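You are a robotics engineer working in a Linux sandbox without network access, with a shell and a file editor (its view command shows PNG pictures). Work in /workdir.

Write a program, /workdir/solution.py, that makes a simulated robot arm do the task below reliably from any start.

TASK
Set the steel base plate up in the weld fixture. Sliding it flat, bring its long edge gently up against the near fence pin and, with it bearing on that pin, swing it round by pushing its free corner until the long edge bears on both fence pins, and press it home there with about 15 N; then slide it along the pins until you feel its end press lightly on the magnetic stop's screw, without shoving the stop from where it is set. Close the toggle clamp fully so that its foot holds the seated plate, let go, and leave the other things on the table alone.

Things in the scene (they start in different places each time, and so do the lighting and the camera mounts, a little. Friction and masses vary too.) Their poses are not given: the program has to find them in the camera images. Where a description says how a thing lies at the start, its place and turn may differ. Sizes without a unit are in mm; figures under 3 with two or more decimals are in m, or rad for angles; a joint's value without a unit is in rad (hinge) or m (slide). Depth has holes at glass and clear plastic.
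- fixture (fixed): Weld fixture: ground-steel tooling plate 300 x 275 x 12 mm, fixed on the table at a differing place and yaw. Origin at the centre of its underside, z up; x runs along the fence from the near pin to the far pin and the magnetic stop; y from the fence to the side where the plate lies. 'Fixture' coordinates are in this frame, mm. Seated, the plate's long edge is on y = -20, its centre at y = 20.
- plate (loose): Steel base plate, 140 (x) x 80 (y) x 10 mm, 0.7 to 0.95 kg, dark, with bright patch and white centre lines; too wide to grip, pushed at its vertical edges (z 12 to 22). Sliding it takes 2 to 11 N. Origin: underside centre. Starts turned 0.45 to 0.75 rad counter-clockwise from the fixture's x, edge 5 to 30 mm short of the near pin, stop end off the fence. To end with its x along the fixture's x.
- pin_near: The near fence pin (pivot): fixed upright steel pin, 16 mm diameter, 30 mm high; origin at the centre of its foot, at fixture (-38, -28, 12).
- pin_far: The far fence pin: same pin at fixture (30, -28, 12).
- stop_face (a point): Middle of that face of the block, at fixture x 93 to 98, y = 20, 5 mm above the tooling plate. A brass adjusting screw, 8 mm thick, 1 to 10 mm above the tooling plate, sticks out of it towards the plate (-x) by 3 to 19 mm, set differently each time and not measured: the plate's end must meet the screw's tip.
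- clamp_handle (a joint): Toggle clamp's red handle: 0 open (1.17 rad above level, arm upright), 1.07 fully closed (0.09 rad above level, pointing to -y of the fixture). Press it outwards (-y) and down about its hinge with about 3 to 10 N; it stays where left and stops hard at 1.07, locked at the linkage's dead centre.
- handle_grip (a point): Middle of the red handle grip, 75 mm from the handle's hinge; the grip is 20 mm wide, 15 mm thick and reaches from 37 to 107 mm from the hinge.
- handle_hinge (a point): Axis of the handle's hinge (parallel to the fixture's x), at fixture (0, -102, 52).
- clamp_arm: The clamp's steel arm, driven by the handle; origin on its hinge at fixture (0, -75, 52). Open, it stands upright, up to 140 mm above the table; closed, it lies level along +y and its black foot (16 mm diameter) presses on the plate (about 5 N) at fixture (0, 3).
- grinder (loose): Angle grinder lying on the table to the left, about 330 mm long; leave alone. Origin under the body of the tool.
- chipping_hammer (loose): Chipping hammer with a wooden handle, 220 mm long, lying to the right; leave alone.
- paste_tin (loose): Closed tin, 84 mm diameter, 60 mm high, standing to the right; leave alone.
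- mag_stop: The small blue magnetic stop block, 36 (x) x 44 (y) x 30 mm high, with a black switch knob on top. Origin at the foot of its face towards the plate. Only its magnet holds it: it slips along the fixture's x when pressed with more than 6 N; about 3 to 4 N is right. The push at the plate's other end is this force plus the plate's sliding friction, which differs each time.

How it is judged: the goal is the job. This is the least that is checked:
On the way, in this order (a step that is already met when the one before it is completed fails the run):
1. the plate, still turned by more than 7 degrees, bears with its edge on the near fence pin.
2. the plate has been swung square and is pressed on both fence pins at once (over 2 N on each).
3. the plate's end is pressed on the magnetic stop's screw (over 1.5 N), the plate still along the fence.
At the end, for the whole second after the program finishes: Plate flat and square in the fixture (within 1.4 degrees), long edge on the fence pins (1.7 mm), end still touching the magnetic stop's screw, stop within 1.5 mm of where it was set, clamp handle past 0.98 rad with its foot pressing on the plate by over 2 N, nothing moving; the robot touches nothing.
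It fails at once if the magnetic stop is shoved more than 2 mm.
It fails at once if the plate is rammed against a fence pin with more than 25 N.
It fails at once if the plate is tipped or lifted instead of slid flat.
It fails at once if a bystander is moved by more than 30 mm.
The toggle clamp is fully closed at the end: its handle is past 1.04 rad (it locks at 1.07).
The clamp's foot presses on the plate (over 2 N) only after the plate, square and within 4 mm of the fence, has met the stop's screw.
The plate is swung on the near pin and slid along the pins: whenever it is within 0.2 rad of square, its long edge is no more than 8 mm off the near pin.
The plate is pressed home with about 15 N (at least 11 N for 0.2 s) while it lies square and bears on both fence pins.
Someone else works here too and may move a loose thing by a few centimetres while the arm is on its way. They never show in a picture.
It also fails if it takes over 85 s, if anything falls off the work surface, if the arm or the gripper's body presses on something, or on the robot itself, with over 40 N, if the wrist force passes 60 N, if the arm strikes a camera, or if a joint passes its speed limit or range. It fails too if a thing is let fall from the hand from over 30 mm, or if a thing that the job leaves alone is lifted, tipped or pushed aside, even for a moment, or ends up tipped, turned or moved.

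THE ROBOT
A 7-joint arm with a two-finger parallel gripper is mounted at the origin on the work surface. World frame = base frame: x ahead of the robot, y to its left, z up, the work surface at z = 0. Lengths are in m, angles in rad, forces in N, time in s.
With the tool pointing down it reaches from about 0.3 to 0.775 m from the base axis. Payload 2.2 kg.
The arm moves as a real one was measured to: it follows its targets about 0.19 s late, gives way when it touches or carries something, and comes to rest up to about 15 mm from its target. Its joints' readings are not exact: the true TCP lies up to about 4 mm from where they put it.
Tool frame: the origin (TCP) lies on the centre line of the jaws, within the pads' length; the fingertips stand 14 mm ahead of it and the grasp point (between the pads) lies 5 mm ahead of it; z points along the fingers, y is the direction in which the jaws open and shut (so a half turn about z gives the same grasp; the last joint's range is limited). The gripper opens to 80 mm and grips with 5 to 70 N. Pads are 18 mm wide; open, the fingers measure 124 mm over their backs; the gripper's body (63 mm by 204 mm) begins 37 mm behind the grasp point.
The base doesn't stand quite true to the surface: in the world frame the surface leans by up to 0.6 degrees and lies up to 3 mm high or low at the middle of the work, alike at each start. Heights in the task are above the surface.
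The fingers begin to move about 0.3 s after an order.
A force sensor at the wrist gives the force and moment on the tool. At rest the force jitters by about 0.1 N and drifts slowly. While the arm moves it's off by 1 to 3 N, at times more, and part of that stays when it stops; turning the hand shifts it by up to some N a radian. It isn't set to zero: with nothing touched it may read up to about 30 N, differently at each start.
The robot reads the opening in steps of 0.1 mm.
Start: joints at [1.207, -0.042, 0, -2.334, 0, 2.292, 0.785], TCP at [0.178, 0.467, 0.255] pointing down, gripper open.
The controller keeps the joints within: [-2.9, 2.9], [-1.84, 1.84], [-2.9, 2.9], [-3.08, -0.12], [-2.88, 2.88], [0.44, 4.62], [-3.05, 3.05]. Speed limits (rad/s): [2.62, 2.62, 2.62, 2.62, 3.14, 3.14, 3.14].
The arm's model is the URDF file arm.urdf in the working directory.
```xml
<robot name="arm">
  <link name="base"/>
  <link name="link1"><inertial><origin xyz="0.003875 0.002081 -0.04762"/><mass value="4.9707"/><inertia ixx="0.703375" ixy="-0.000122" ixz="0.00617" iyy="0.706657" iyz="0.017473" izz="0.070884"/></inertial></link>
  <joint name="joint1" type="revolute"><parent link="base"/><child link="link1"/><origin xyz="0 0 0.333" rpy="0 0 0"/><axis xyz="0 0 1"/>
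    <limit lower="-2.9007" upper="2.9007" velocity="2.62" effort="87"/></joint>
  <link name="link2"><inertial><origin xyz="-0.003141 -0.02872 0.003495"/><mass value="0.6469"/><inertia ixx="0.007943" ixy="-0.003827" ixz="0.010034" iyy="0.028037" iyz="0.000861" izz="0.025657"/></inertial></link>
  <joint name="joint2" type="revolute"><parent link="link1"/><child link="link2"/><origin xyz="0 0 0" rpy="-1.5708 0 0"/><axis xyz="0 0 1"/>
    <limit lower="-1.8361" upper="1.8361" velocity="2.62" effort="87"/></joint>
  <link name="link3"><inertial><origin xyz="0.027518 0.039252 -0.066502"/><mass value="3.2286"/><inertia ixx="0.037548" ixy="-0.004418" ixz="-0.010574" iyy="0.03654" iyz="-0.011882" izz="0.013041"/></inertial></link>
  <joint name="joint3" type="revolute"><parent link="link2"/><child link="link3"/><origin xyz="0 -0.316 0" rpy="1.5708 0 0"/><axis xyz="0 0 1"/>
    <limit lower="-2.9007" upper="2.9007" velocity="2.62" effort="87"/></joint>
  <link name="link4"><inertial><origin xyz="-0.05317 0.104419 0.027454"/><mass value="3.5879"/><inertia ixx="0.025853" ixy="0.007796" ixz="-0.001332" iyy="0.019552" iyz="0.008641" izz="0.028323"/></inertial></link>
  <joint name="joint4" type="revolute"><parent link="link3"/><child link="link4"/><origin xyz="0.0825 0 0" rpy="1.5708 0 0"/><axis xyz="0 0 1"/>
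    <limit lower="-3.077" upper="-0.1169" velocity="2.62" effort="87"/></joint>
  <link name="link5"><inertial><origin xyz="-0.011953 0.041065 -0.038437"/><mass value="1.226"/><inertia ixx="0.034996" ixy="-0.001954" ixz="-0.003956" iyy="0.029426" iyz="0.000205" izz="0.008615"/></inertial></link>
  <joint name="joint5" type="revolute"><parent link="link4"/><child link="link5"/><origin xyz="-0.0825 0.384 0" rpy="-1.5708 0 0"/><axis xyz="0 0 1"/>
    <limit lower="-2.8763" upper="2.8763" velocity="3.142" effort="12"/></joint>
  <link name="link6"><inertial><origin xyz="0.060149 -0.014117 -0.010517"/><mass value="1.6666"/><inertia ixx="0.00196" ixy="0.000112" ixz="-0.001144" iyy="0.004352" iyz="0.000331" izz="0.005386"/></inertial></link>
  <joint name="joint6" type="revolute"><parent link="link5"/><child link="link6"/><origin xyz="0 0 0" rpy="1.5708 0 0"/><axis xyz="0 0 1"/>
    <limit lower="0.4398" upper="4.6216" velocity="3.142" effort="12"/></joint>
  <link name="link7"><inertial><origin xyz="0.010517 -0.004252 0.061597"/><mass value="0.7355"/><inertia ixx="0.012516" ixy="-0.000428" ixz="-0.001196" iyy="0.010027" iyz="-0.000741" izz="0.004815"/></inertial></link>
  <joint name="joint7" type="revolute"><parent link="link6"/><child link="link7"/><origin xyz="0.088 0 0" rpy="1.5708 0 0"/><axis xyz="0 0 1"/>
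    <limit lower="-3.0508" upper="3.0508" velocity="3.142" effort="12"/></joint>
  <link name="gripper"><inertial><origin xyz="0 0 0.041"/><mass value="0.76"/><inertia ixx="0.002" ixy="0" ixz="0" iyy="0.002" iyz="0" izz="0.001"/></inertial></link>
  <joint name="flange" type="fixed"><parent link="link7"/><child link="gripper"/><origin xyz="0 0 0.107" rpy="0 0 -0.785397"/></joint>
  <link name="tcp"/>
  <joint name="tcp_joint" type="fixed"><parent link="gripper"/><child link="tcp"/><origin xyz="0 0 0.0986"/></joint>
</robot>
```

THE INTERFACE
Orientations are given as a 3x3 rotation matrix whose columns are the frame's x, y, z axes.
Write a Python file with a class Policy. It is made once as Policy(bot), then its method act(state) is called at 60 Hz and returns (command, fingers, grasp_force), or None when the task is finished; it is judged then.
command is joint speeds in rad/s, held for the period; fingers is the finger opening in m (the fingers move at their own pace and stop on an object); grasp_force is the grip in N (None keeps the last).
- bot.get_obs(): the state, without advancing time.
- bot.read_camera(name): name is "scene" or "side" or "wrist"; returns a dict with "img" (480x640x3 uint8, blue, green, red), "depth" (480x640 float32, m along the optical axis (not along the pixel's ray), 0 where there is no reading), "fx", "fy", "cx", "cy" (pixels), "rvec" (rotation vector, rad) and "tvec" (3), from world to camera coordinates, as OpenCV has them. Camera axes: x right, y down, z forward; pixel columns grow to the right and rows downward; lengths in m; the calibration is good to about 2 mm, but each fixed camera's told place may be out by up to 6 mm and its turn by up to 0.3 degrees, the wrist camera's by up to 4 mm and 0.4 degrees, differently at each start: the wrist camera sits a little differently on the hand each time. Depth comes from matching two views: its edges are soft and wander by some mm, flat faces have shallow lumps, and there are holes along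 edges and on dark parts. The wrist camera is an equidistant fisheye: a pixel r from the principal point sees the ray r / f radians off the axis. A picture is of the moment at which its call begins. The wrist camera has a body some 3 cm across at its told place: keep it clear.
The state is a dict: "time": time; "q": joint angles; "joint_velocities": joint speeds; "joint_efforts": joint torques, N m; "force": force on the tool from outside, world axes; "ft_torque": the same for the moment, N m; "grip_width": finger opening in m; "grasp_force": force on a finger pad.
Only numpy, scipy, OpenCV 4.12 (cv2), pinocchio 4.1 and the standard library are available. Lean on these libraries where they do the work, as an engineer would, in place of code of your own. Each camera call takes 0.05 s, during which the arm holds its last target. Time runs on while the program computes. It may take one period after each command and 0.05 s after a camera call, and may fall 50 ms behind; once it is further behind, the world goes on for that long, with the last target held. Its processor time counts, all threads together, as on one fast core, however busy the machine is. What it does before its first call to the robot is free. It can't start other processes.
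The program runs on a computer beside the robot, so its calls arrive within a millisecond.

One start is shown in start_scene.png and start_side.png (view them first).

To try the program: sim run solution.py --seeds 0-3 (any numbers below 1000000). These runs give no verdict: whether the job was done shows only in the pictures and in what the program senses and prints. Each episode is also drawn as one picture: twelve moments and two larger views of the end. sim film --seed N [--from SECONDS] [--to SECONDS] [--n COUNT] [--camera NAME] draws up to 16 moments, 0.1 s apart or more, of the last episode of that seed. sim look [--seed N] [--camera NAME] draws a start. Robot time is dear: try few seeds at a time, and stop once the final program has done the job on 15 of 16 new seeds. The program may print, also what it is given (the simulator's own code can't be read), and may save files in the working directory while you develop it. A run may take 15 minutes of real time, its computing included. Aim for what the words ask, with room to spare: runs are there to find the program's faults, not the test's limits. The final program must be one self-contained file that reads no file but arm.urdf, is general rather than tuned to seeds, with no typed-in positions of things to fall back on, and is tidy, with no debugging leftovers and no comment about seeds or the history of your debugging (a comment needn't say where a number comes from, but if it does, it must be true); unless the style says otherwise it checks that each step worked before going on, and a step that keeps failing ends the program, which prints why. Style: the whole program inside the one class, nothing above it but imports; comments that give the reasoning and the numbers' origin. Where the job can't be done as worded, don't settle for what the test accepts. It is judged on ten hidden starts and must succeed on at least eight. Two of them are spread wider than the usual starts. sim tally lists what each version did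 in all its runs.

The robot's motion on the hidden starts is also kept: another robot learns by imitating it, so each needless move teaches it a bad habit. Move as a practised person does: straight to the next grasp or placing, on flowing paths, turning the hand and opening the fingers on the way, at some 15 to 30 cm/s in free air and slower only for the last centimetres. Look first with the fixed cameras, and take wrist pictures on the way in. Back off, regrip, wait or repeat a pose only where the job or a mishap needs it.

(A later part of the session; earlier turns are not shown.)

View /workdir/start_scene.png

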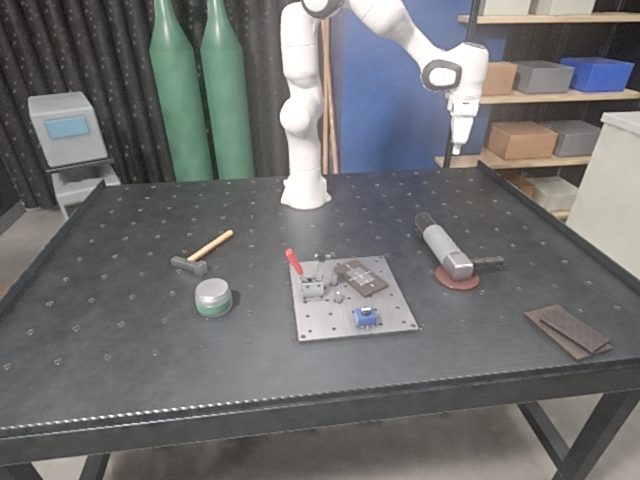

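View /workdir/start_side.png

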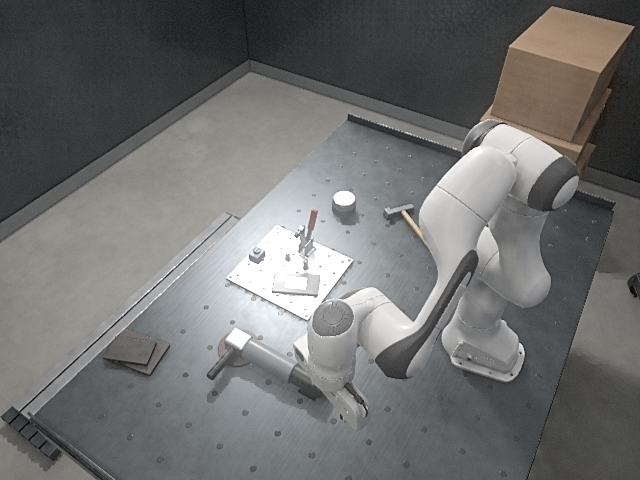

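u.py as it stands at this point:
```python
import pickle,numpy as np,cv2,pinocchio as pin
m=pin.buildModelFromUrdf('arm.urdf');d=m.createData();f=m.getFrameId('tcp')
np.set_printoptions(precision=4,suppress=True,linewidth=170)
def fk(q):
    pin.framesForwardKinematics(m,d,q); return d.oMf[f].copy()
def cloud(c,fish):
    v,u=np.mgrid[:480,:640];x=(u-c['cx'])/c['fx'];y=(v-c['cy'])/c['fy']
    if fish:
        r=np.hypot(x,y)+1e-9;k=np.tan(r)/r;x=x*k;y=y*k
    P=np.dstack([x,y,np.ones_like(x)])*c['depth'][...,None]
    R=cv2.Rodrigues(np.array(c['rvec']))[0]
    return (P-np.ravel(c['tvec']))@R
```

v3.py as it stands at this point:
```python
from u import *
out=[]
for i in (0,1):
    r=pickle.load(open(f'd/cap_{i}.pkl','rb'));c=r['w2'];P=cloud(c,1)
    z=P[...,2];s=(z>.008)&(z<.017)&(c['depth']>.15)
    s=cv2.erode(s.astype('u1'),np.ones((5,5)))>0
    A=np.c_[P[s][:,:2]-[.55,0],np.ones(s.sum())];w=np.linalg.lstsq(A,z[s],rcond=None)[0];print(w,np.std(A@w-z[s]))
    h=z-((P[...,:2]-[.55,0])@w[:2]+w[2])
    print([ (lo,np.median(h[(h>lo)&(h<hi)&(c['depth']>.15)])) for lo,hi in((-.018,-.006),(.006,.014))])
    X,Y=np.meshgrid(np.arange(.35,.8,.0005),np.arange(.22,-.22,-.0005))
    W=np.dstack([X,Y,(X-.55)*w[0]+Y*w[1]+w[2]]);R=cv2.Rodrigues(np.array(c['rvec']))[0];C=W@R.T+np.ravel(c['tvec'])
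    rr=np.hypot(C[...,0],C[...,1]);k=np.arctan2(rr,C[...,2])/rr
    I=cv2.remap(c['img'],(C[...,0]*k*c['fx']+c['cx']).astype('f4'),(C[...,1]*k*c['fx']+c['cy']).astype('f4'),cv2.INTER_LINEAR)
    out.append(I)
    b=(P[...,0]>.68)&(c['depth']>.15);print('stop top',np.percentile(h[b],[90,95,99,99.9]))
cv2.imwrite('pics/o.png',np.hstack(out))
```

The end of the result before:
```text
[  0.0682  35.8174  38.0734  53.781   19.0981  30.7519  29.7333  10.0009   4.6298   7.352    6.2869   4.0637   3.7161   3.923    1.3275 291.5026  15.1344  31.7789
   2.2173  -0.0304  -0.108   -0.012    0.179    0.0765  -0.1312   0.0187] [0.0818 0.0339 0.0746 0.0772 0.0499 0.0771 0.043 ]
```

```bash
cd /workdir; cat > v4.py <<'E'
from u import *
rows=[]
for i in (0,1):
    r=pickle.load(open(f'd/cap_{i}.pkl','rb'));row=[]
    for k in ('wrist','w2'):
        c=r[k];P=cloud(c,1);M=fk(c['q']);T=(P-M.translation)@M.rotation*1e3
        s=(c['depth']>0)&(c['depth']<.13);p=T[s];col=c['img'][s]
        A=np.full((400,840,3),(120,60,0),'u1');B=np.full((400,300,3),(120,60,0),'u1')
        for a in range(-60,61,10):
            cv2.line(A,(420+a*6,0),(420+a*6,400),(0,120,0));cv2.line(A,(0,280+a*6),(840,280+a*6),(0,120+100*(a==0),0));cv2.line(B,(150+a*6,0),(150+a*6,400),(0,120+100*(a==0),0));cv2.line(B,(0,280+a*6),(840,280+a*6),(0,120+100*(a==0),0))
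        for (x,y,z),cc in zip(p,col):
            if abs(y)<69 and -46<z<19 and abs(x)<24:
                A[int(280+z*6),int(420+y*6)]=np.minimum(cc*1.0+40,255)
                if abs(abs(y)-(44 if k=='wrist' else 0))<5: B[int(280+z*6),int(150+x*6)]=255
        row+= [A if k=='wrist' else A[:,220:620],B]
    rows.append(np.hstack(row))
cv2.imwrite('pics/f.png',np.vstack(rows))
E
python3 v4.py
cat > a3.py <<'E'
from u import *
from scipy.signal import savgol_filter as sg
r=pickle.load(open('d/cap_0.pkl','rb'));L=r['log']
q=np.array([s['q'] for s,_ in L]);v=np.array([s['joint_velocities'] for s,_ in L]);tau=np.array([s['joint_efforts'] for s,_ in L])
a=sg(v,9,2,deriv=1,delta=1/60,axis=0)
y=tau-np.array([pin.rnea(m,d,*x).copy() for x in zip(q,v,a)])
for j in range(7):
    s=abs(v[:,j])>.01
    A=np.c_[np.sign(v[s,j]),v[s,j],a[s,j],np.ones(s.sum())];w=np.linalg.lstsq(A,y[s,j],rcond=None)[0];print(j,w,np.std(A@w-y[s,j]))
E
python3 a3.py
```

View /workdir/pics/f.png

```text
0 [ 0.3104  0.5854  0.1897 -0.3104] 0.030245480528952845
1 [ 0.9035  0.1175  0.2132 -0.881 ] 0.08690094449386301
2 [ 0.338   0.6609  0.1077 -0.338 ] 0.025097490464072492
3 [0.6221 0.2304 0.1195 0.8136] 0.05708143199240252
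4 [ 0.7311 -0.1921  0.2157  0.1146] 0.04960298280670113
5 [0.3929 0.235  0.0602 0.3929] 0.03745166894867584
6 [0.3255 0.0484 0.0427 0.0118] 0.01908584637421625
```

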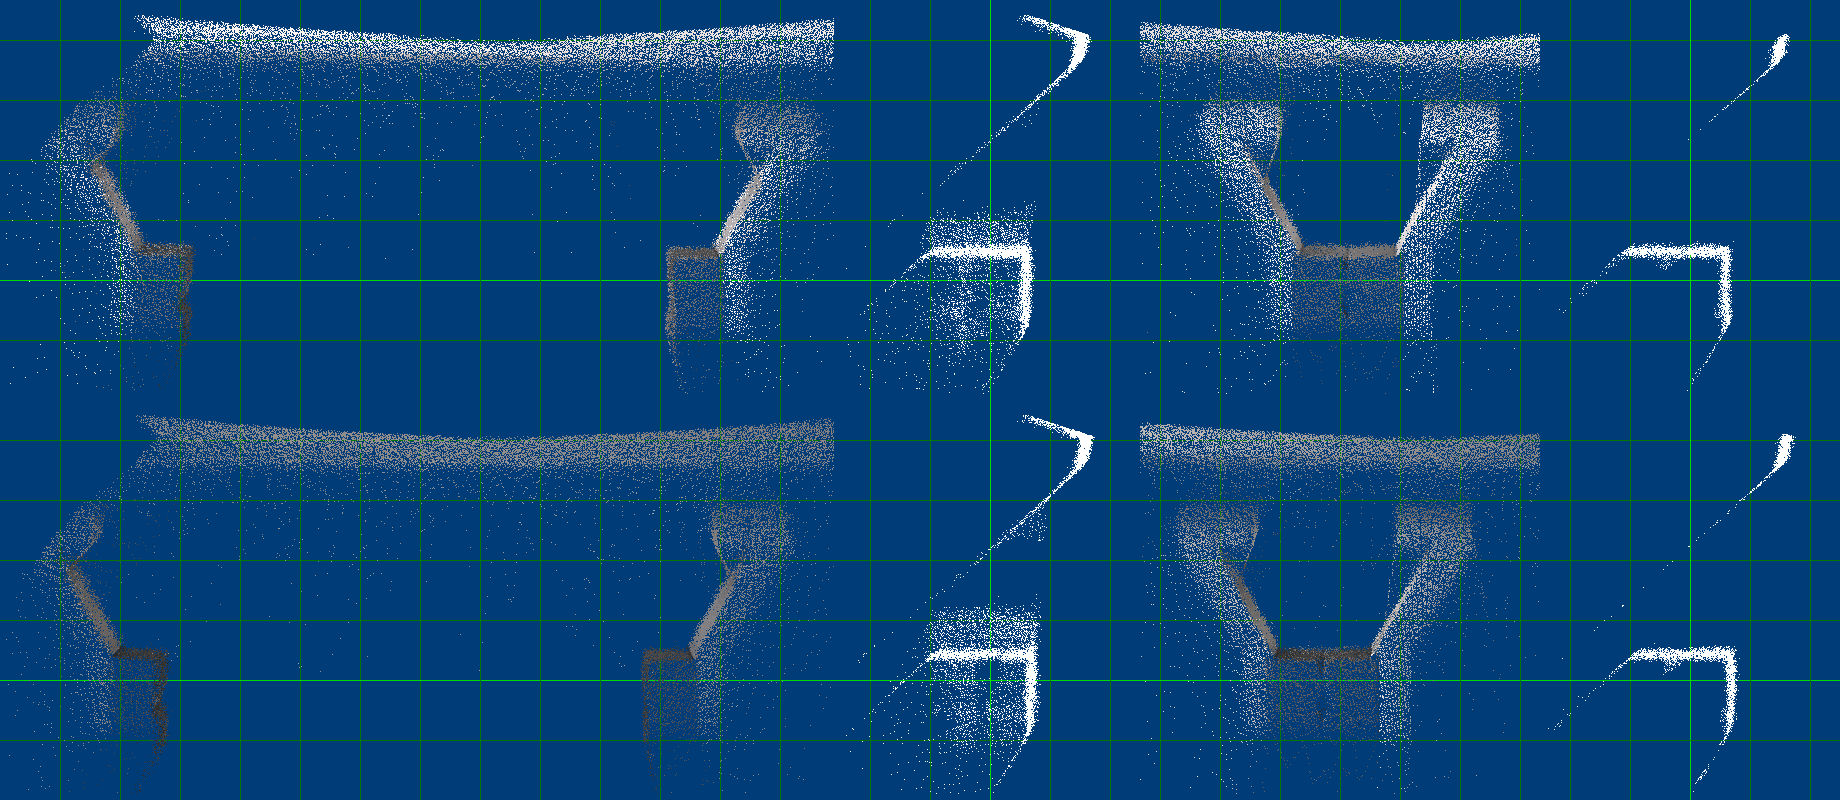

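```bash
cd /workdir; cat > solution.py <<'E'
import cv2
import numpy as np
import pinocchio as pin
from scipy.optimize import least_squares


class Policy:
    """Seat a steel plate in a weld fixture with the fingertips, then clamp it."""

    class Failed(Exception):
        """A step did not work; the message says why."""

    DT = 1 / 60
    TOOLING = np.array([0.300, 0.275])
    PLATE = np.array([0.140, 0.080])
    DECK, TOP = 0.012, 0.022
    NEAR_PIN, FAR_PIN = np.array([-0.038, -0.028]), np.array([0.030, -0.028])
    PIN_RADIUS = 0.008
    HINGE = np.array([0.0, -0.102, 0.052])
    HANDLE_OPEN, HANDLE_SHUT = 1.17, 0.09

    TIP = 0.014
    PAD = 0.009
    FINGER = 0.0135
    SPREAD = 0.060
    PUSH_Z = 0.0158
    HOP_Z = 0.036

    KQ = np.array([40.0, 30, 50, 25, 35, 25, 10])
    DQ = np.array([4.0, 6, 5, 5, 3, 2, 1]) + 0.3
    KX = np.repeat([400.0, 15.0], 3)
    DX = np.repeat([37.0, 2.0], 3)
    FRICTION = np.array([0.55, 0.8, 0.6, 0.6, 0.7, 0.65, 0.3])
    DELAY = 0.07

    def __init__(self, bot):
        cv2.setNumThreads(1)
        self.bot = bot
        self.model = pin.buildModelFromUrdf("arm.urdf")
        self.data = self.model.createData()
        self.tcp = self.model.getFrameId("tcp")
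        self.frame = pin.SE3.Identity()
        self.mount = np.zeros(3)
        self.plate = None
        self.screw = None
        self.moves = []
        self.trim = np.zeros(6)
        self.firm = np.ones(6)
        self.push = np.zeros(6)
        self.rub = np.zeros(7)
        self.zero = np.zeros(6)
        self.readings = []
        self.opening = self.SPREAD

        self._take(bot.get_obs())
        self.q_ref = self.q.copy()
        self.target = self.q.copy()
        self.command = np.zeros(7)
        start = self._fk(self.q)
        self.goal = np.r_[start.translation + self.TIP * start.rotation[:, 2],
                          np.arctan2(start.rotation[1, 0], start.rotation[0, 0])]
        self.job = self._job()

    def act(self, state):
        self._take(state)
        try:
            next(self.job)
        except StopIteration:
            return None
        return self._servo(), self.opening, 20.0

    def _take(self, state):
        self.now = state["time"]
        self.q = np.array(state["q"])
        self.width = state["grip_width"]
        self.readings = self.readings[-59:] + [np.r_[state["force"], state["ft_torque"]]]

    # ------------------------------------------------------------------ the job

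    def _job(self):
        try:
            self._look_from_afar()
            yield from self._reach_plate()
            yield from self._bring_to_pin()
            yield from self._swing()
            yield from self._press_home()
            yield from self._go_to_end()
            yield from self._slide_to_stop()
            yield from self._close_clamp()
        except self.Failed as why:
            print("Stopped:", why)

    def _behind_edge(self, gap, height):
        spot = self.plate[:2] + self._rot(self.plate[2]) @ [0.008, self.PLATE[1] / 2 + self.PAD + gap]
        return np.r_[spot, height, self.plate[2]]

    def _reach_plate(self):
        high = self._here()[2]
        over = self._behind_edge(0.012, high)
        travel = np.linalg.norm(over[:2] - self._here()[:2]) / 0.19
        self._aim(over, travel)
        yield from self._wait(travel - 1.2)
        self._aim(self._behind_edge(0.012, self.HOP_Z), 2.0)
        yield from self._wait(0.65)
        yield from self._survey()
        self._aim(self._behind_edge(0.012, self.HOP_Z), 1.2)
        yield from self._wait(0.6)
        for _ in range(6):
            self._find_plate(self._wrist(), 0.06, 0.5)
            hover = self._behind_edge(0.012, self.HOP_Z)
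            self._aim(hover, max(0.5, np.linalg.norm(self._world(hover)[:2] - self.goal[:2]) / 0.06))
            yield
            miss = self._here() - hover
            if np.linalg.norm(miss[:2]) < 0.005 and miss[2] < 0.025:
                break
            yield from self._wait(0.3)
        else:
            raise self.Failed("the plate does not lie still")
        self._aim(self._behind_edge(0.008, self.PUSH_Z), 0.8)
        yield from self._wait(0.75)
        self._find_plate(self._wrist(), 0.06, 0.5)
        yield
        self._tare()

    def _pin_on_edge(self):
        along, across = self._rot(-self.plate[2]) @ (self.NEAR_PIN - self.plate[:2])
        return along, -across - self.PLATE[1] / 2 - self.PIN_RADIUS

    def _bring_to_pin(self):
        along, gap = self._pin_on_edge()
        angle = self.plate[2]
        axes = self._rot(angle)
        start = self._behind_edge(0.0, self.PUSH_Z)
        self._aim(start, 0.6)
        yield from self._wait(0.3)
        slant = np.clip((along - (-0.025 - 0.025 * angle)) / gap, -0.35, 0.35)
        way = axes @ [slant, -1]
        done, drag = 0.0, []
        while True:
            left = gap + axes[:, 1] @ (self._here()[:2] - start[:2])
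            done += np.interp(gap - done, [0.002, 0.010], [0.008, 0.025]) * self.DT
            self._aim(start + np.r_[way * done, 0, 0], 0.25)
            yield
            load = self._felt(8)[:2] @ axes[:, 1]
            if left > 0.0025 or len(drag) < 6:
                drag.append(load)
            elif load > np.median(drag[-10:]) + 3.0:
                break
            if left < -0.005 or load > 18:
                raise self.Failed("did not feel the near pin where it should be")

    def _swing(self):
        self._find_plate(self._wrist(), 0.02, 0.15)
        yield
        reach = self.SPREAD / 2 + self.FINGER
        hand = self._here()
        first = hand[3]
        lever0, depth = self._rot(-first) @ (hand[:2] - self.NEAR_PIN) + [reach, -self.PAD]
        depth1 = self.PLATE[1] + self.PIN_RADIUS
        lever1 = reach + 0.034
        angle, look = first, self.now
        while angle > 0.0:
            angle -= np.interp(angle, [0.02, 0.15, first - 0.06, first], [0.08, 0.3, 0.3, 0.15]) * self.DT
            share = angle / first
            corner = self.NEAR_PIN + self._rot(angle) @ [lever1 + (lever0 - lever1) * share, depth1 + (depth - depth1) * share]
            turn = angle - min(0.06, 0.4 * angle, 0.6 * (first - angle))
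            self._aim(np.r_[corner - self._rot(turn) @ [reach, -self.PAD], self.PUSH_Z, turn], 0.25)
            yield
            if self.now > look + 0.4:
                look = self.now
                self._find_plate(self._wrist(), 0.03, 0.3)
            if np.linalg.norm(self._felt(6)[:3]) > 20:
                raise self.Failed("the plate jammed while swinging")

    def _press_home(self):
        self.firm[:] = 0
        want = self._felt(6)[1]
        held, begun = 0, self.now
        while held < 30:
            felt = self._felt(4)
            rise = min(16.0 - want, 14.0 * self.DT)
            want += rise
            self.push[1] -= rise + 2.0 * (want - felt[1]) * self.DT
            self.push[2] += 2.0 * (felt[2] - 1.0) * self.DT
            self.push[5] += 4.0 * felt[5] * self.DT
            held = held + 1 if felt[1] > 14.5 and abs(felt[5]) < 0.015 * felt[1] else 0
            if self.now > begun + 5:
                raise self.Failed("could not press the plate evenly on both pins")
            yield
        self._find_plate(self._wrist(), 0.02, 0.15)
        yield from self._ease_off(0.3)

    def _ease_off(self, duration):
        step = self.push * self.DT / duration
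        for _ in range(round(duration / self.DT)):
            self.push = self.push - step
            yield
        self.push[:] = 0
        self.firm[:] = 1

    def _go_to_end(self):
        hand = self._here()
        self.opening = 0.0
        self._aim(hand + [0, 0.008, 0, 0], 0.4)
        yield from self._wait(0.2)
        self._aim([hand[0], hand[1] + 0.008, self.HOP_Z, 0], 0.5)
        yield from self._wait(0.15)
        x = self.plate[0] - self.PLATE[0] / 2 - self.FINGER - 0.009
        self._aim([x, 0.032, self.HOP_Z, 0], 1.1)
        yield from self._wait(0.85)
        self._aim([x, 0.032, self.PUSH_Z, 0], 0.6)
        yield from self._wait(0.65)
        self._find_plate(self._wrist(), 0.02, 0.15)
        yield
        self._tare()

    def _slide_to_stop(self):
        start = np.array([self.plate[0] - self.PLATE[0] / 2 - self.FINGER, 0.032, self.PUSH_Z, 0])
        gap = self.screw - self.plate[0] - self.PLATE[0] / 2
        self._aim(start, 0.6)
        yield from self._wait(0.3)
        done, drag = 0.0, []
        while True:
            left = gap - (self._here()[0] - start[0])
            done += np.interp(gap - done, [0.005, 0.013], [0.004, 0.02]) * self.DT
            self._aim(start + [done, -0.05 * done, 0, 0], 0.25)
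            yield
            load = -self._felt(8)[0]
            if left > 0.003:
                drag.append(load)
            elif load > np.median(drag[-20:]) + 3.0:
                break
            if left < -0.004:
                raise self.Failed("did not feel the screw")
        hand = self._here()
        self._aim(hand - [0.010, 0, 0, 0], 0.5)
        yield from self._wait(0.45)
        self._find_plate(self._wrist(), 0.04, 0.15)
        yield

    def _on_handle(self, slope, clear=0.0):
        out, up = self._rot(slope) @ [0.092, 0.0075 + clear]
        return np.r_[self.HINGE + [0, self.PAD - out, up], 0]

    def _close_clamp(self):
        above = self._on_handle(self.HANDLE_OPEN, 0.008) + [0, 0, 0.022, 0]
        hand = self._fixture(self.goal)
        self._aim([hand[0], hand[1], above[2], 0], 1.2)
        yield from self._wait(0.5)
        self._aim(above, 1.3)
        yield from self._wait(1.0)
        self._aim(self._on_handle(self.HANDLE_OPEN, 0.002), 0.7)
        yield from self._wait(0.45)
        self._tare()
        slope = self.HANDLE_OPEN
        while True:
            slope -= np.interp(slope, [0.12, 0.35, 1.0, 1.17], [0.15, 0.7, 0.7, 0.3]) * self.DT
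            self._aim(self._on_handle(slope), 0.25)
            yield
            if np.linalg.norm(self._felt(4)[:3]) > 16:
                break
            if slope < -0.1:
                raise self.Failed("did not feel the handle's stop")
        self._aim(self._here() + [0, 0, 0.06, 0], 0.9)
        yield from self._wait(1.1)

    # ------------------------------------------------------------------ motion

    @staticmethod
    def _rot(angle):
        c, s = np.cos(angle), np.sin(angle)
        return np.array([[c, -s], [s, c]])

    def _fk(self, q):
        pin.framesForwardKinematics(self.model, self.data, q)
        return self.data.oMf[self.tcp].copy()

    def _heading(self):
        return pin.rpy.matrixToRpy(self.frame.rotation)[2] + np.pi / 2

    def _world(self, hand):
        return np.r_[self.frame.act(np.array(hand[:3], float)), hand[3] + self._heading()]

    def _fixture(self, hand):
        turn = (hand[3] - self._heading() + np.pi) % (2 * np.pi) - np.pi
        return np.r_[self.frame.actInv(hand[:3]), turn]

    def _here(self):
        tool = self._fk(self.q)
        return self._fixture(np.r_[tool.translation + self.TIP * tool.rotation[:, 2],
                                   np.arctan2(tool.rotation[1, 0], tool.rotation[0, 0])])

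    def _aim(self, hand, duration):
        goal = self._world(hand)
        self.moves.append((self.now, duration, goal - self.goal))
        self.goal = goal

    def _wait(self, duration):
        end = self.now + duration
        while self.now < end:
            yield

    def _tare(self):
        self.zero = np.mean(self.readings[-12:], axis=0)

    def _felt(self, count):
        wrench = np.mean(self.readings[-count:], axis=0) - self.zero
        return (wrench.reshape(2, 3) @ self.frame.rotation).ravel()

    def _reference(self, time):
        place, speed, accel = self.goal.copy(), np.zeros(4), np.zeros(4)
        for begin, span, step in self.moves:
            u = min(max((time - begin) / span, 0.0), 1.0)
            place -= step * (1 - u ** 3 * (10 - 15 * u + 6 * u * u))
            speed += step * (30 * (u * (1 - u)) ** 2 / span)
            accel += step * (60 * u * (1 - u) * (1 - 2 * u) / span ** 2)
        return place, speed, accel

    def _error(self, place, q):
        tool = self._fk(q)
        upright = pin.rpy.rpyToMatrix(np.pi, 0, place[3])
        return np.r_[place[:3] - tool.translation - self.TIP * tool.rotation[:, 2],
                     pin.log3(upright @ tool.rotation.T)]

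    def _servo(self):
        now = self.now
        self.moves = [m for m in self.moves if now - self.DELAY < m[0] + m[1]]
        place, speed, accel = self._reference(now + self.DT)
        at_tcp = pin.computeFrameJacobian(self.model, self.data, self.q_ref, self.tcp, pin.LOCAL_WORLD_ALIGNED)
        jac = at_tcp.copy()
        jac[:3] += pin.skew(np.array([0, 0, self.TIP])) @ at_tcp[3:]
        inverse = np.insert(np.linalg.inv(np.delete(jac, 2, axis=1)), 2, 0, axis=0)
        for _ in range(2):
            self.q_ref += inverse @ self._error(place, self.q_ref)
        dq, ddq = (inverse @ np.insert(v, 3, [0, 0]) for v in (speed, accel))

        stiffness = np.diag(self.KQ) + at_tcp.T * self.KX @ at_tcp
        damping = np.diag(self.DQ) + at_tcp.T * self.DX @ at_tcp
        give = np.linalg.inv(stiffness)
        axes = np.kron(np.eye(2), self.frame.rotation)
        error = self._error(self._reference(now - self.DELAY)[0], self.q)
        self.trim += 3.5 * self.DT * axes @ (self.firm * (error @ axes))
        self.trim = np.clip(self.trim, *np.outer([-1, 1], np.repeat([0.03, 0.1], 3)))
        self.rub += 0.25 * (self.FRICTION * np.tanh(dq / 0.006) - self.rub)
        wrench = np.linalg.solve(jac @ give @ jac.T, self.trim + 0.5 * error) + axes @ self.push
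        inertia = pin.crba(self.model, self.data, self.q_ref) + 0.1 * np.eye(7)
        target = self.q_ref + give @ (inertia @ ddq + damping @ dq + self.rub + jac.T @ wrench)

        self.command = np.clip(dq + 0.4 * ((target - self.target) / self.DT - dq), -2.0, 2.0)
        self.target += self.command * self.DT
        return self.command

    # ------------------------------------------------------------------ vision

    def _picture(self, name):
        view = self.bot.read_camera(name)
        view["K"] = np.array([[view["fx"], 0, view["cx"]], [0, view["fy"], view["cy"]], [0, 0, 1]])
        view["pose"] = pin.SE3(cv2.Rodrigues(np.array(view["rvec"], float))[0],
                               np.array(view["tvec"], float).ravel()).inverse()
        view["fisheye"] = name == "wrist"
        view["grey"] = cv2.cvtColor(view["img"], cv2.COLOR_BGR2GRAY).astype(np.float32)
        return view

    def _wrist(self):
        view = self._picture("wrist")
        view["pose"].translation -= self._fk(self.q).rotation @ self.mount
        return view

    @staticmethod
    def _points(view, mask):
        rows, cols = np.nonzero(mask & (view["depth"] > 0))
        if len(rows) == 0:
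            return np.zeros((0, 3))
        undistort = cv2.fisheye.undistortPoints if view["fisheye"] else cv2.undistortPoints
        rays = undistort(np.c_[cols, rows][:, None].astype(float), view["K"], np.zeros(4))[:, 0]
        points = np.c_[rays, np.ones(len(rays))] * view["depth"][rows, cols, None]
        return points @ view["pose"].rotation.T + view["pose"].translation

    def _probe(self, view, spots, layer="grey"):
        eye = self.frame.actInv(view["pose"])
        local = (spots - eye.translation) @ eye.rotation
        if view["fisheye"]:
            off_axis = np.hypot(local[..., 0], local[..., 1]) + 1e-12
            scale = np.arctan2(off_axis, local[..., 2]) / off_axis
        else:
            scale = 1 / local[..., 2]
        u = (local[..., 0] * scale * view["fx"] + view["cx"]).astype(np.float32)
        v = (local[..., 1] * scale * view["fy"] + view["cy"]).astype(np.float32)
        shade = cv2.remap(view[layer], u, v, cv2.INTER_LINEAR, borderMode=cv2.BORDER_REPLICATE)
        depth = cv2.remap(view["depth"], u, v, cv2.INTER_NEAREST)
        depth[depth <= 0] = np.nan
        return shade, eye.translation + (spots - eye.translation) * (depth / local[..., 2])[..., None]

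    @staticmethod
    def _grid(centre, radius, cell, height):
        ticks = np.arange(-round(radius / cell), round(radius / cell) + 1) * cell
        x, y = np.meshgrid(centre[0] + ticks, centre[1] + ticks)
        return np.dstack([x, y, np.full_like(x, height)])

    def _match(self, evidence, size, height, guess, shift, turn):
        cell = size[0] / 70
        band = 4 * cell
        half = round((np.linalg.norm(size) / 2 + 1.5 * band) / cell)
        grid = self._grid(guess, half * cell + shift, cell, height)
        field = np.nan_to_num(evidence(grid)).astype(np.float32)
        corners = np.array([[1, 1], [-1, 1], [-1, -1], [1, -1]])
        best = (-np.inf,)
        for angle in guess[2] + np.linspace(-turn, turn, 2 * round(turn / 0.035) + 1):
            stencil = np.zeros((2 * half + 1, 2 * half + 1), np.float32)
            for grow, value in ((band, -1), (0, 1), (-band, 0)):
                outline = (corners * (size / 2 + grow)) @ self._rot(angle).T / cell + half
                cv2.fillConvexPoly(stencil, np.round(outline * 16).astype(np.int32), value, shift=4)
            _, score, _, (col, row) = cv2.minMaxLoc(cv2.matchTemplate(field, stencil, cv2.TM_CCORR))
            if score > best[0]:
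                best = (score, row, col, angle, stencil)
        score, row, col, angle, stencil = best
        seen = np.abs(field[row:row + len(stencil), col:col + len(stencil)] * stencil).sum()
        return np.r_[grid[row + half, col + half, :2], angle], score / max(seen, 0.1 * np.abs(stencil).sum())

    def _step_up(self, view, low, high):
        def evidence(grid):
            height = self._probe(view, grid)[1][..., 2]
            field = np.clip((2 * height - low - high) / (high - low) * 1.5, -1, 1)
            return np.where(height < high + 0.005, field, 0)
        return evidence

    def _refine(self, view, size, low, high, pose, lines):
        spots, normals, ridge = [], [], []
        for axis in (0, 1):
            across, along = np.eye(2)[axis], np.eye(2)[1 - axis]
            ticks = np.linspace(-0.47, 0.47, round(size[1 - axis] / size[0] * 48)) * size[1 - axis]
            for side in (-1, 1, 0) if lines else (-1, 1):
                spots += list(np.outer(ticks, along) * (1 if side else 0.85) + side * across * size[axis] / 2)
                normals += [across * (side or 1)] * len(ticks)
                ridge += [side == 0] * len(ticks)
        spots, normals, ridge = np.array(spots), np.array(normals), np.array(ridge)
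        eye = self.frame.actInv(view["pose"].translation)
        cell = 0.00025
        for search in (size[0] / 30, 0.0015):
            at = spots @ self._rot(pose[2]).T + pose[:2]
            out = normals @ self._rot(pose[2]).T
            facing = (np.sum((eye[:2] - at) * out, axis=1) > 0) & ~ridge
            offsets = np.arange(-search - 0.002, search + 0.002, cell)
            track = np.dstack([at[:, None] + offsets[:, None] * out[:, None],
                               np.repeat(np.where(facing, low, high)[:, None], len(offsets), axis=1)])
            shade, hit = self._probe(view, track)
            shade = cv2.GaussianBlur(np.log(shade + 10), (7, 1), 1.2)
            step = shade[:, 10:-6] - shade[:, 6:-10]
            peak = shade[:, 8:-8] - np.maximum(shade[:, 1:-15], shade[:, 15:-1])
            response = np.where(ridge[:, None], peak, step if lines else np.abs(step))
            clear = (np.mean(np.isnan(hit[..., 2]), axis=1) < 0.4) & ~np.any(hit[..., 2] > high + 0.006, axis=1)
            good = clear & (response.max(axis=1) > 0.08)
            found = (at + out * offsets[8 + response.argmax(axis=1), None])[good]
            if min(np.abs(normals[good]).sum(axis=0)) < 4:
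                return None

            def misfit(p):
                return np.sum(((found - p[:2]) @ self._rot(p[2]) - spots[good]) * normals[good], axis=1) * 1e3
            pose = least_squares(misfit, pose, loss="cauchy", f_scale=search * 200, x_scale=[1, 1, 10], max_nfev=12).x
        return pose

    def _shift_frame(self, pose):
        self.frame = self.frame * pin.SE3(pin.rpy.rpyToMatrix(0, 0, pose[2]), np.r_[pose[:2], 0])

    def _look_from_afar(self):
        views = [self._picture("scene"), self._picture("side")]
        stop_at, grip_at = np.array([0.112, 0.020]), np.array([0.0, -0.131])
        blue, red = [], []
        for view in views:
            hue, saturation, value = cv2.split(cv2.cvtColor(view["img"], cv2.COLOR_BGR2HSV))
            vivid = (saturation > 60) & (value > 35)
            for found, mask, low, high in ((blue, (hue > 98) & (hue < 128), 0.015, 0.06),
                                           (red, (hue < 8) | (hue > 170), 0.085, 0.165)):
                count, labels, stats, _ = cv2.connectedComponentsWithStats((mask & vivid).astype(np.uint8))
                for label in range(1, count):
                    if 15 < stats[label, cv2.CC_STAT_AREA] < 1500:
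                        points = self._points(view, labels == label)
                        if len(points) > 8:
                            middle = np.median(points, axis=0)
                            if low < middle[2] < high and middle[0] > 0 and np.linalg.norm(middle[:2]) < 0.95:
                                found.append(middle[:2])
        span = stop_at - grip_at
        pairs = [(abs(np.linalg.norm(b - r) - np.linalg.norm(span)), b, r) for b in blue for r in red]
        if not pairs or min(p[0] for p in pairs) > 0.035:
            raise self.Failed("the fixture's blue stop and red handle are not in sight")
        _, b, r = min(pairs, key=lambda p: p[0])
        yaw = np.arctan2(*(b - r)[::-1]) - np.arctan2(*span[::-1])
        self._shift_frame(np.r_[(b + r - self._rot(yaw) @ (stop_at + grip_at)) / 2, yaw])

        def brightness(grid):
            shades = [np.log(self._probe(view, grid)[0] + 10) for view in views]
            return sum(shade - np.median(shade) for shade in shades)
        self._shift_frame(self._match(brightness, self.TOOLING, self.DECK, np.zeros(3), 0.03, 0.18)[0])
        self.plate = self._match(lambda grid: -brightness(grid), self.PLATE, self.TOP, [-0.03, 0.04, 0.6], 0.06, 0.35)[0]
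        self._find_fingers()

    def _find_fingers(self):
        view, tool = self._picture("wrist"), self._fk(self.q)
        near = view["depth"] < 0.125
        near[:, ::2] = False
        x, y, z = ((self._points(view, near) - tool.translation) @ tool.rotation).T
        beyond = np.abs(y) - self.width / 2
        flank = (np.abs(x) < 0.003) & (np.abs(z + 0.013) < 0.003) & (np.abs(beyond - 0.012) < 0.012)
        if min(np.sum(flank & (y > 0)), np.sum(flank & (y < 0))) < 10:
            raise self.Failed("the wrist camera does not show the fingers")
        dy = (np.median(y[flank & (y > 0)]) + np.median(y[flank & (y < 0)])) / 2
        pad = np.abs(np.abs(y - dy) - self.width / 2 - 0.0045) < 0.0025
        dz = np.median(z[pad & (np.abs(x) < 0.003) & (np.abs(z + 0.004) < 0.007)]) + 0.004
        dx = np.median(x[pad & (np.abs(z - dz - 0.002) < 0.003) & (x > 0)]) - 0.0085
        self.mount = np.array([dx, dy, dz])

    def _survey(self):
        view = self._wrist()
        hit = self._probe(view, self._grid([0, 0], 0.12, 0.004, self.DECK))[1].reshape(-1, 3)
        hit = hit[np.abs(hit[:, 2] - self.DECK) < 0.02]
        if len(hit) < 500:
            raise self.Failed("the wrist camera does not show the fixture")
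        basis = np.c_[hit[:, :2], np.ones(len(hit))]
        plane = np.array([0, 0, np.percentile(hit[:, 2], 35)])
        for slack in (0.004, 0.003, 0.002, 0.0015):
            flat = np.abs(basis @ plane - hit[:, 2]) < slack
            plane = np.linalg.lstsq(basis[flat], hit[flat, 2], rcond=None)[0]
        self.frame = self.frame * pin.SE3(pin.rpy.rpyToMatrix(plane[1], -plane[0], 0), np.array([0, 0, plane[2] - self.DECK]))
        pose, fit = self._match(self._step_up(view, 0.0, self.DECK), self.TOOLING, self.DECK, np.zeros(3), 0.025, 0.1)
        pose = self._refine(view, self.TOOLING, 0.0, self.DECK, pose, False)
        if pose is None or fit < 0.6:
            raise self.Failed("the tooling plate's outline was not found")
        self._shift_frame(pose)
        yield
        self._find_plate(view, 0.06, 0.5)
        self._find_screw(view)

    def _find_screw(self, view):
        grid = self._grid([0.085, 0.020], 0.018, 0.0005, self.DECK + 0.0055)
        hsv = cv2.cvtColor(self._probe(view, grid, "img")[0], cv2.COLOR_BGR2HSV)
        brass = (cv2.inRange(hsv, (8, 70, 40), (35, 255, 255)) > 0) & (np.abs(grid[..., 1] - 0.020) < 0.008)
        self.screw = np.percentile(grid[brass, 0], 3) if brass.sum() > 20 else None

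    def _find_plate(self, view, shift, turn):
        pose, fit = self._match(self._step_up(view, self.DECK, self.TOP), self.PLATE, self.TOP, self.plate, shift, turn)
        pose = self._refine(view, self.PLATE, self.DECK, self.TOP, pose, True)
        if pose is None or fit < 0.6:
            raise self.Failed("the plate's outline was not found")
        self.plate = pose
        hit = self._probe(view, self._grid(pose, 0.06, 0.004, self.TOP))[1]
        inside = np.all(np.abs((hit[..., :2] - pose[:2]) @ self._rot(pose[2])) < self.PLATE / 2 - 0.006, axis=2)
        rise = hit[inside, 2] - self.TOP
        rise = rise[np.abs(rise) < 0.005]
        if len(rise) > 20:
            self.frame.translation[2] += np.median(rise)
E
cat > dbg_tail.py <<'E'


import pickle, os, time as _t, traceback
Base = Policy
class Policy(Base):
    def __init__(s, bot):
        s.log=[]; s.views=[]; s.ev=[]; s.stage='init'; s.cpu=0
        super().__init__(bot)
        for n in dir(Base):
            if n in ('_reach_plate','_bring_to_pin','_swing','_press_home','_go_to_end','_slide_to_stop','_close_clamp','_shift_along','_reseat'): s.wrap(n)
    def wrap(s,n):
        f=getattr(s,n)
        def g(*a,**k):
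            s.stage=n; print('%.2f'%s.now,n,np.round(s._here()*1e3,1))
            return (yield from f(*a,**k))
        setattr(s,n,g)
    def _picture(s,name):
        v=super()._picture(name)
        s.views.append(dict(name=name,t=s.now,q=s.q.copy(),width=s.width,frame=s.frame.homogeneous.copy(),plate=None if s.plate is None else np.array(s.plate),mount=s.mount.copy(),stage=s.stage,
            raw={k:v[k] for k in('img','depth','fx','fy','cx','cy','rvec','tvec')}))
        return v
    def _find_plate(s,*a,**k):
        t=_t.process_time(); r=super()._find_plate(*a,**k); s.views[-1]['out']=np.array(s.plate)
        if VERB or s.stage!='_swing': print('   %.2f plate'%s.now,np.round(s.plate*1e3,1),'pin',np.round(np.array(s._pin_on_edge())*1e3,1),'hand',np.round(s._here()*1e3,1),'z0 %.1f'%(s.frame.translation[2]*1e3),'F',np.round(s._felt(6)[:3],1),'%dms'%((_t.process_time()-t)*1e3))
        return r
    def act(s,st):
        try: r=super().act(st)
        except Exception: traceback.print_exc(); print(traceback.format_exc()); r=None
        s.log.append(dict(t=s.now,stage=s.stage,q=s.q,here=s._here(),ref=s._fixture(s._reference(s.now-s.DELAY)[0]),raw=s.readings[-1],felt=s._felt(1),trim=s.trim.copy(),push=s.push.copy(),cmd=s.command.copy(),v=st['joint_velocities'],tau=st['joint_efforts'],R=s.frame.rotation.copy(),w=s.width))
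        if r is None:
            s.stage='end'; s._picture('wrist')
            n=len(os.listdir('d')); print('saved',n,'mount',np.round(s.mount*1e3,1),'screw',s.screw,'frame',np.round(s.frame.translation,3),np.round(pin.rpy.matrixToRpy(s.frame.rotation),3))
            pickle.dump(dict(log=s.log,views=s.views),open('d/run_%d.pkl'%n,'wb'))
        return r
VERB=True
E
cat > off.py <<'E'
# offline: perception on the captured pictures, servo on a model of the arm
from u import *
from solution import Policy
import time
for i in (0,1):
    r=pickle.load(open(f'd/cap_{i}.pkl','rb'))
    class Bot:
        key={'wrist':'wrist'}
        def get_obs(s): return r['log'][0][0]
        def read_camera(s,n): return dict(r[s.key.get(n,n)])
    b=Bot();p=Policy(b);t=time.time();p._look_from_afar();print(time.time()-t,p.frame.translation,pin.rpy.matrixToRpy(p.frame.rotation),p.plate,p.mount)
    b.key={'wrist':'w2'};p.q=r['w2']['q'];t=time.time();list(p._survey());print(time.time()-t,p.frame.translation,pin.rpy.matrixToRpy(p.frame.rotation),p.plate,p.screw,p._pin_on_edge())
    v=p._wrist();g=p._grid([0,0],.17,.0004,.012);I=p._probe(v,g,'img')[0]
    px=lambda a:tuple(int(x) for x in np.round(np.array(a)/.0004+425))
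    for c in(p.NEAR_PIN,p.FAR_PIN):cv2.circle(I,px(c),25,(0,255,0))
    cv2.rectangle(I,px(-p.TOOLING/2),px(p.TOOLING/2),(0,255,0));cv2.line(I,px([p.screw,0]),px([p.screw,.04]),(0,0,255))
    cv2.imwrite(f'pics/o{i}.png',I[::-1])
cv2.imwrite('pics/o.png',np.hstack([cv2.imread(f'pics/o{i}.png') for i in(0,1)]))
# servo
q=np.array(r['log'][0][0]['q']);v=np.zeros(7);tg=q.copy();hist=[q.copy()]*14
p=Policy(Bot());p._look_from_afar()
def job():
    p._aim([-.08,.07,.036,.6],2.6);yield from p._wait(2.4);p._aim([-.08,.07,.016,.6],.8);yield from p._wait(1)
    p._aim([0,.07,.016,0],2.5);yield from p._wait(3);p._aim([-.1,.03,.016,0],1.1);yield from p._wait(1.5);p._aim([-.08,.03,.016,0],3);yield from p._wait(3)
p.job=job();t=0;k=0
fr=np.array([.6,.9,.65,.62,.73,.7,.33]);bias=np.array([0,-.85,0,.8,.1,.1,0]);m.armature[:]=.13
while 1:
    o=p.act(dict(time=t,q=q,grip_width=.06,force=np.zeros(3),ft_torque=np.zeros(3)))
    if o is None:break
    if k%12==0:print(round(t,2),np.round((p._here()-p._fixture(p._reference(t-.07)[0]))*1e3,1),np.round(o[0],2))
    k+=1
    for _ in range(4):
        tg=tg+o[0]/240;hist=hist[1:]+[tg]
        for _ in range(4):
            J=pin.computeFrameJacobian(m,d,q,f,pin.LOCAL_WORLD_ALIGNED);e=hist[0]-q
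            tau=p.KQ*e-p.DQ*v+J.T@(p.KX*(J@e)-p.DX*(J@v))-bias-fr*np.tanh(v/.004)
            v=v+np.linalg.solve(pin.crba(m,d,q)+np.diag(fr/.004/np.cosh(np.clip(v/.004,-20,20))**2)/960,tau)/960;q=q+v/960
    t+=1/60
E
python3 off.py
```

View /workdir/pics/o.png

```text
0.1194007396697998 [0.5962 0.0048 0.    ] [ 0.      0.     -0.2317] [-0.046  0.06   0.635] [-0.0025  0.0018 -0.0007]
0.09099698066711426 [ 0.6068 -0.0004  0.0024] [-0.0139 -0.0087 -0.2345] [-0.044   0.0504  0.6688] 0.07500000000000001 (np.float64(-0.043878127337647725), np.float64(0.01720474244116081))
0.08189678192138672 [ 0.5713 -0.0266  0.    ] [ 0.     -0.      0.2126] [-0.036  0.036  0.565] [-0.0018 -0.0026 -0.0003]
0.08204865455627441 [ 0.5735 -0.0325  0.0033] [-0.0177 -0.005   0.2318] [-0.048   0.047   0.5733] 0.09247 (np.float64(-0.03230406550736648), np.float64(0.02041117432126091))
0 [0. 0. 0. 0.] [-0.01 -0.06 -0.   -0.1   0.01  0.14 -0.04]
0.2 [-0.5 -0.4 -0.9 -1.1] [-0.13 -0.15  0.   -0.24  0.02  0.17 -0.33]
0.4 [-0.3 -0.  -2.7 -0.9] [-0.27 -0.19  0.   -0.36  0.01  0.18 -0.64]
0.6 [ 0.5 -1.5 -2.   2.5] [-0.45 -0.17  0.01 -0.46  0.01  0.31 -1.01]
0.8 [-0.3 -2.4  0.   4.3] [-0.66 -0.03  0.01 -0.43  0.01  0.39 -1.39]
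1.0 [-1.4 -2.5  0.4  4.9] [-0.85  0.42  0.01 -0.14  0.01  0.45 -1.68]
1.2 [-2.1 -2.8  1.8  4.8] [-0.94  0.56  0.02  0.04 -0.    0.45 -1.77]
1.4 [-1.5 -2.4  1.9  4.4] [-0.87  0.72  0.02  0.38 -0.02  0.27 -1.63]
1.6 [-1.6 -1.7 -1.6  2.6] [-0.68  0.53  0.    0.37 -0.04  0.17 -1.31]
1.8 [ 1.5  0.5 -2.7 -0.4] [-0.46  0.34 -0.02  0.28 -0.02  0.12 -0.95]
2.0 [ 2.5  2.5 -1.5 -3.2] [-0.27  0.21 -0.02  0.18 -0.    0.06 -0.58]
2.2 [ 1.1  3.6  0.8 -4.2] [-0.12  0.1  -0.02  0.09  0.    0.01 -0.25]
2.4 [-0.2  3.3  1.9 -4.6] [-0.03  0.01 -0.01  0.02  0.01 -0.05 -0.04]
2.6 [-0.5  2.5  1.2 -4.7] [ 0.04  0.18 -0.04  0.06 -0.02  0.15  0.08]
2.8 [-0.1  1.9  0.2 -4.8] [-0.01  0.1  -0.    0.03  0.    0.07 -0.02]
3.0 [-0.2  1.4 -0.8 -5.1] [-0.01 -0.02  0.   -0.02  0.    0.   -0.03]
3.2 [ 0.2  0.7 -0.1 -4.9] [-0.01 -0.06  0.   -0.04  0.   -0.1  -0.02]
3.4 [ 0.4  0.2  0.1 -3.4] [-0.   -0.01  0.   -0.01  0.   -0.01 -0.01]
3.6 [ 0.2 -0.2  0.1 -1.4] [ 0.02  0.08 -0.    0.14 -0.01 -0.13  0.13]
3.8 [-0.3 -0.5  0.2  5.7] [ 0.03  0.06 -0.01  0.11  0.01 -0.06  0.24]
4.0 [-0.3 -1.   0.7  7.7] [ 0.02  0.08 -0.    0.14  0.01 -0.06  0.33]
4.2 [ 0.1 -1.2  0.5  0.3] [ 0.02  0.09  0.    0.17  0.   -0.09  0.4 ]
4.4 [ 0.3 -0.4 -0.2 -1.7] [ 0.01  0.09  0.    0.2   0.   -0.11  0.45]
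4.6 [ 0.3  0.1 -0.2 -1.6] [ 0.01  0.1   0.    0.21  0.   -0.11  0.46]
4.8 [ 0.2 -0.2  0.2 -1.4] [ 0.02  0.09  0.    0.19  0.   -0.1   0.43]
5.0 [ 0.1 -0.1  0.1 -0.7] [ 0.01  0.08 -0.    0.16 -0.   -0.08  0.36]
5.2 [-0.   0.1 -0.1  0.2] [ 0.01  0.05 -0.    0.11 -0.   -0.06  0.25]
5.4 [-0.1  0.1 -0.1  1.1] [ 0.    0.02  0.    0.06 -0.   -0.03  0.14]
5.6 [-0.2  0.1  0.   2. ] [-0.01  0.01  0.01  0.02 -0.   -0.01  0.04]
5.8 [-0.3  0.1  0.   2.4] [-0.01 -0.03  0.01 -0.05 -0.    0.06 -0.01]
6.0 [-0.3  0.2 -0.   2.3] [-0.   -0.02 -0.   -0.03  0.01  0.04 -0.03]
6.2 [-0.3  0.2 -0.   2. ] [ 0.    0.   -0.    0.   -0.   -0.    0.01]
6.4 [-0.2  0.1 -0.   1.7] [ 0.    0.   -0.    0.   -0.   -0.    0.01]
6.6 [ 0.   0.1 -0.   1.2] [-0.13 -0.26  0.02 -0.47  0.01  0.26 -0.15]
6.8 [ 0.3  0.5 -0.8 -3.6] [-0.17 -0.31  0.   -0.6  -0.    0.31 -0.2 ]
7.0 [-1.6 -0.2 -0.5 -2.6] [-0.18 -0.19 -0.   -0.41 -0.    0.2  -0.18]
7.2 [-2.3 -0.3  0.7  0.1] [-0.09 -0.02 -0.   -0.12 -0.    0.07 -0.09]
7.4 [0.  0.1 0.9 0.4] [-0.01  0.04 -0.    0.04 -0.   -0.01  0.  ]
7.6 [1.7 0.2 0.2 0.2] [ 0.03  0.05 -0.02  0.07 -0.01 -0.09  0.07]
7.8 [1.5 0.2 0.1 0.2] [-0.   -0.   -0.   -0.01  0.    0.01 -0.  ]
8.0 [ 1.1  0.1 -0.1 -0.1] [-0.   -0.   -0.   -0.01  0.    0.01 -0.  ]
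8.2 [ 0.7  0.  -0.3 -0.3] [ 0.    0.02 -0.    0.04 -0.   -0.04  0.01]
8.4 [ 0.3 -0.  -0.4 -0.4] [ 0.01  0.03 -0.    0.05 -0.   -0.04  0.01]
8.6 [-0.3 -0.1 -0.5 -0.4] [ 0.01  0.02 -0.    0.04 -0.   -0.03  0.02]
8.8 [-0.6 -0.1 -0.2 -0.3] [ 0.01  0.02 -0.    0.04 -0.   -0.02  0.02]
9.0 [-0.3 -0.2  0.4  0.1] [ 0.01  0.03 -0.    0.05 -0.   -0.03  0.02]
9.2 [-0.2 -0.3  0.6  0.6] [ 0.01  0.03 -0.    0.05 -0.   -0.04  0.02]
9.4 [-0.3 -0.1  0.1  1.2] [ 0.01  0.02 -0.    0.04 -0.   -0.03  0.01]
9.6 [ 0.  -0.1 -0.1  1.6] [ 0.01  0.01 -0.    0.03 -0.   -0.02  0.01]
9.8 [ 0.1 -0.1  0.   1.5] [ 0.    0.01  0.    0.03 -0.   -0.02  0.01]
10.0 [-0.  0.  0.  1.] [ 0.    0.01  0.    0.03  0.   -0.02  0.  ]
10.2 [-0.1  0.   0.   0.7] [-0.    0.01  0.    0.02  0.   -0.01 -0.01]
10.4 [-0.   0.   0.   0.4] [-0.01 -0.    0.    0.    0.    0.   -0.01]
10.6 [-0.1  0.1  0.   0.2] [-0.01 -0.02  0.   -0.02  0.    0.03 -0.01]
10.8 [-0.1  0.1  0.  -0. ] [-0.01 -0.03  0.   -0.05  0.    0.05 -0.01]
```

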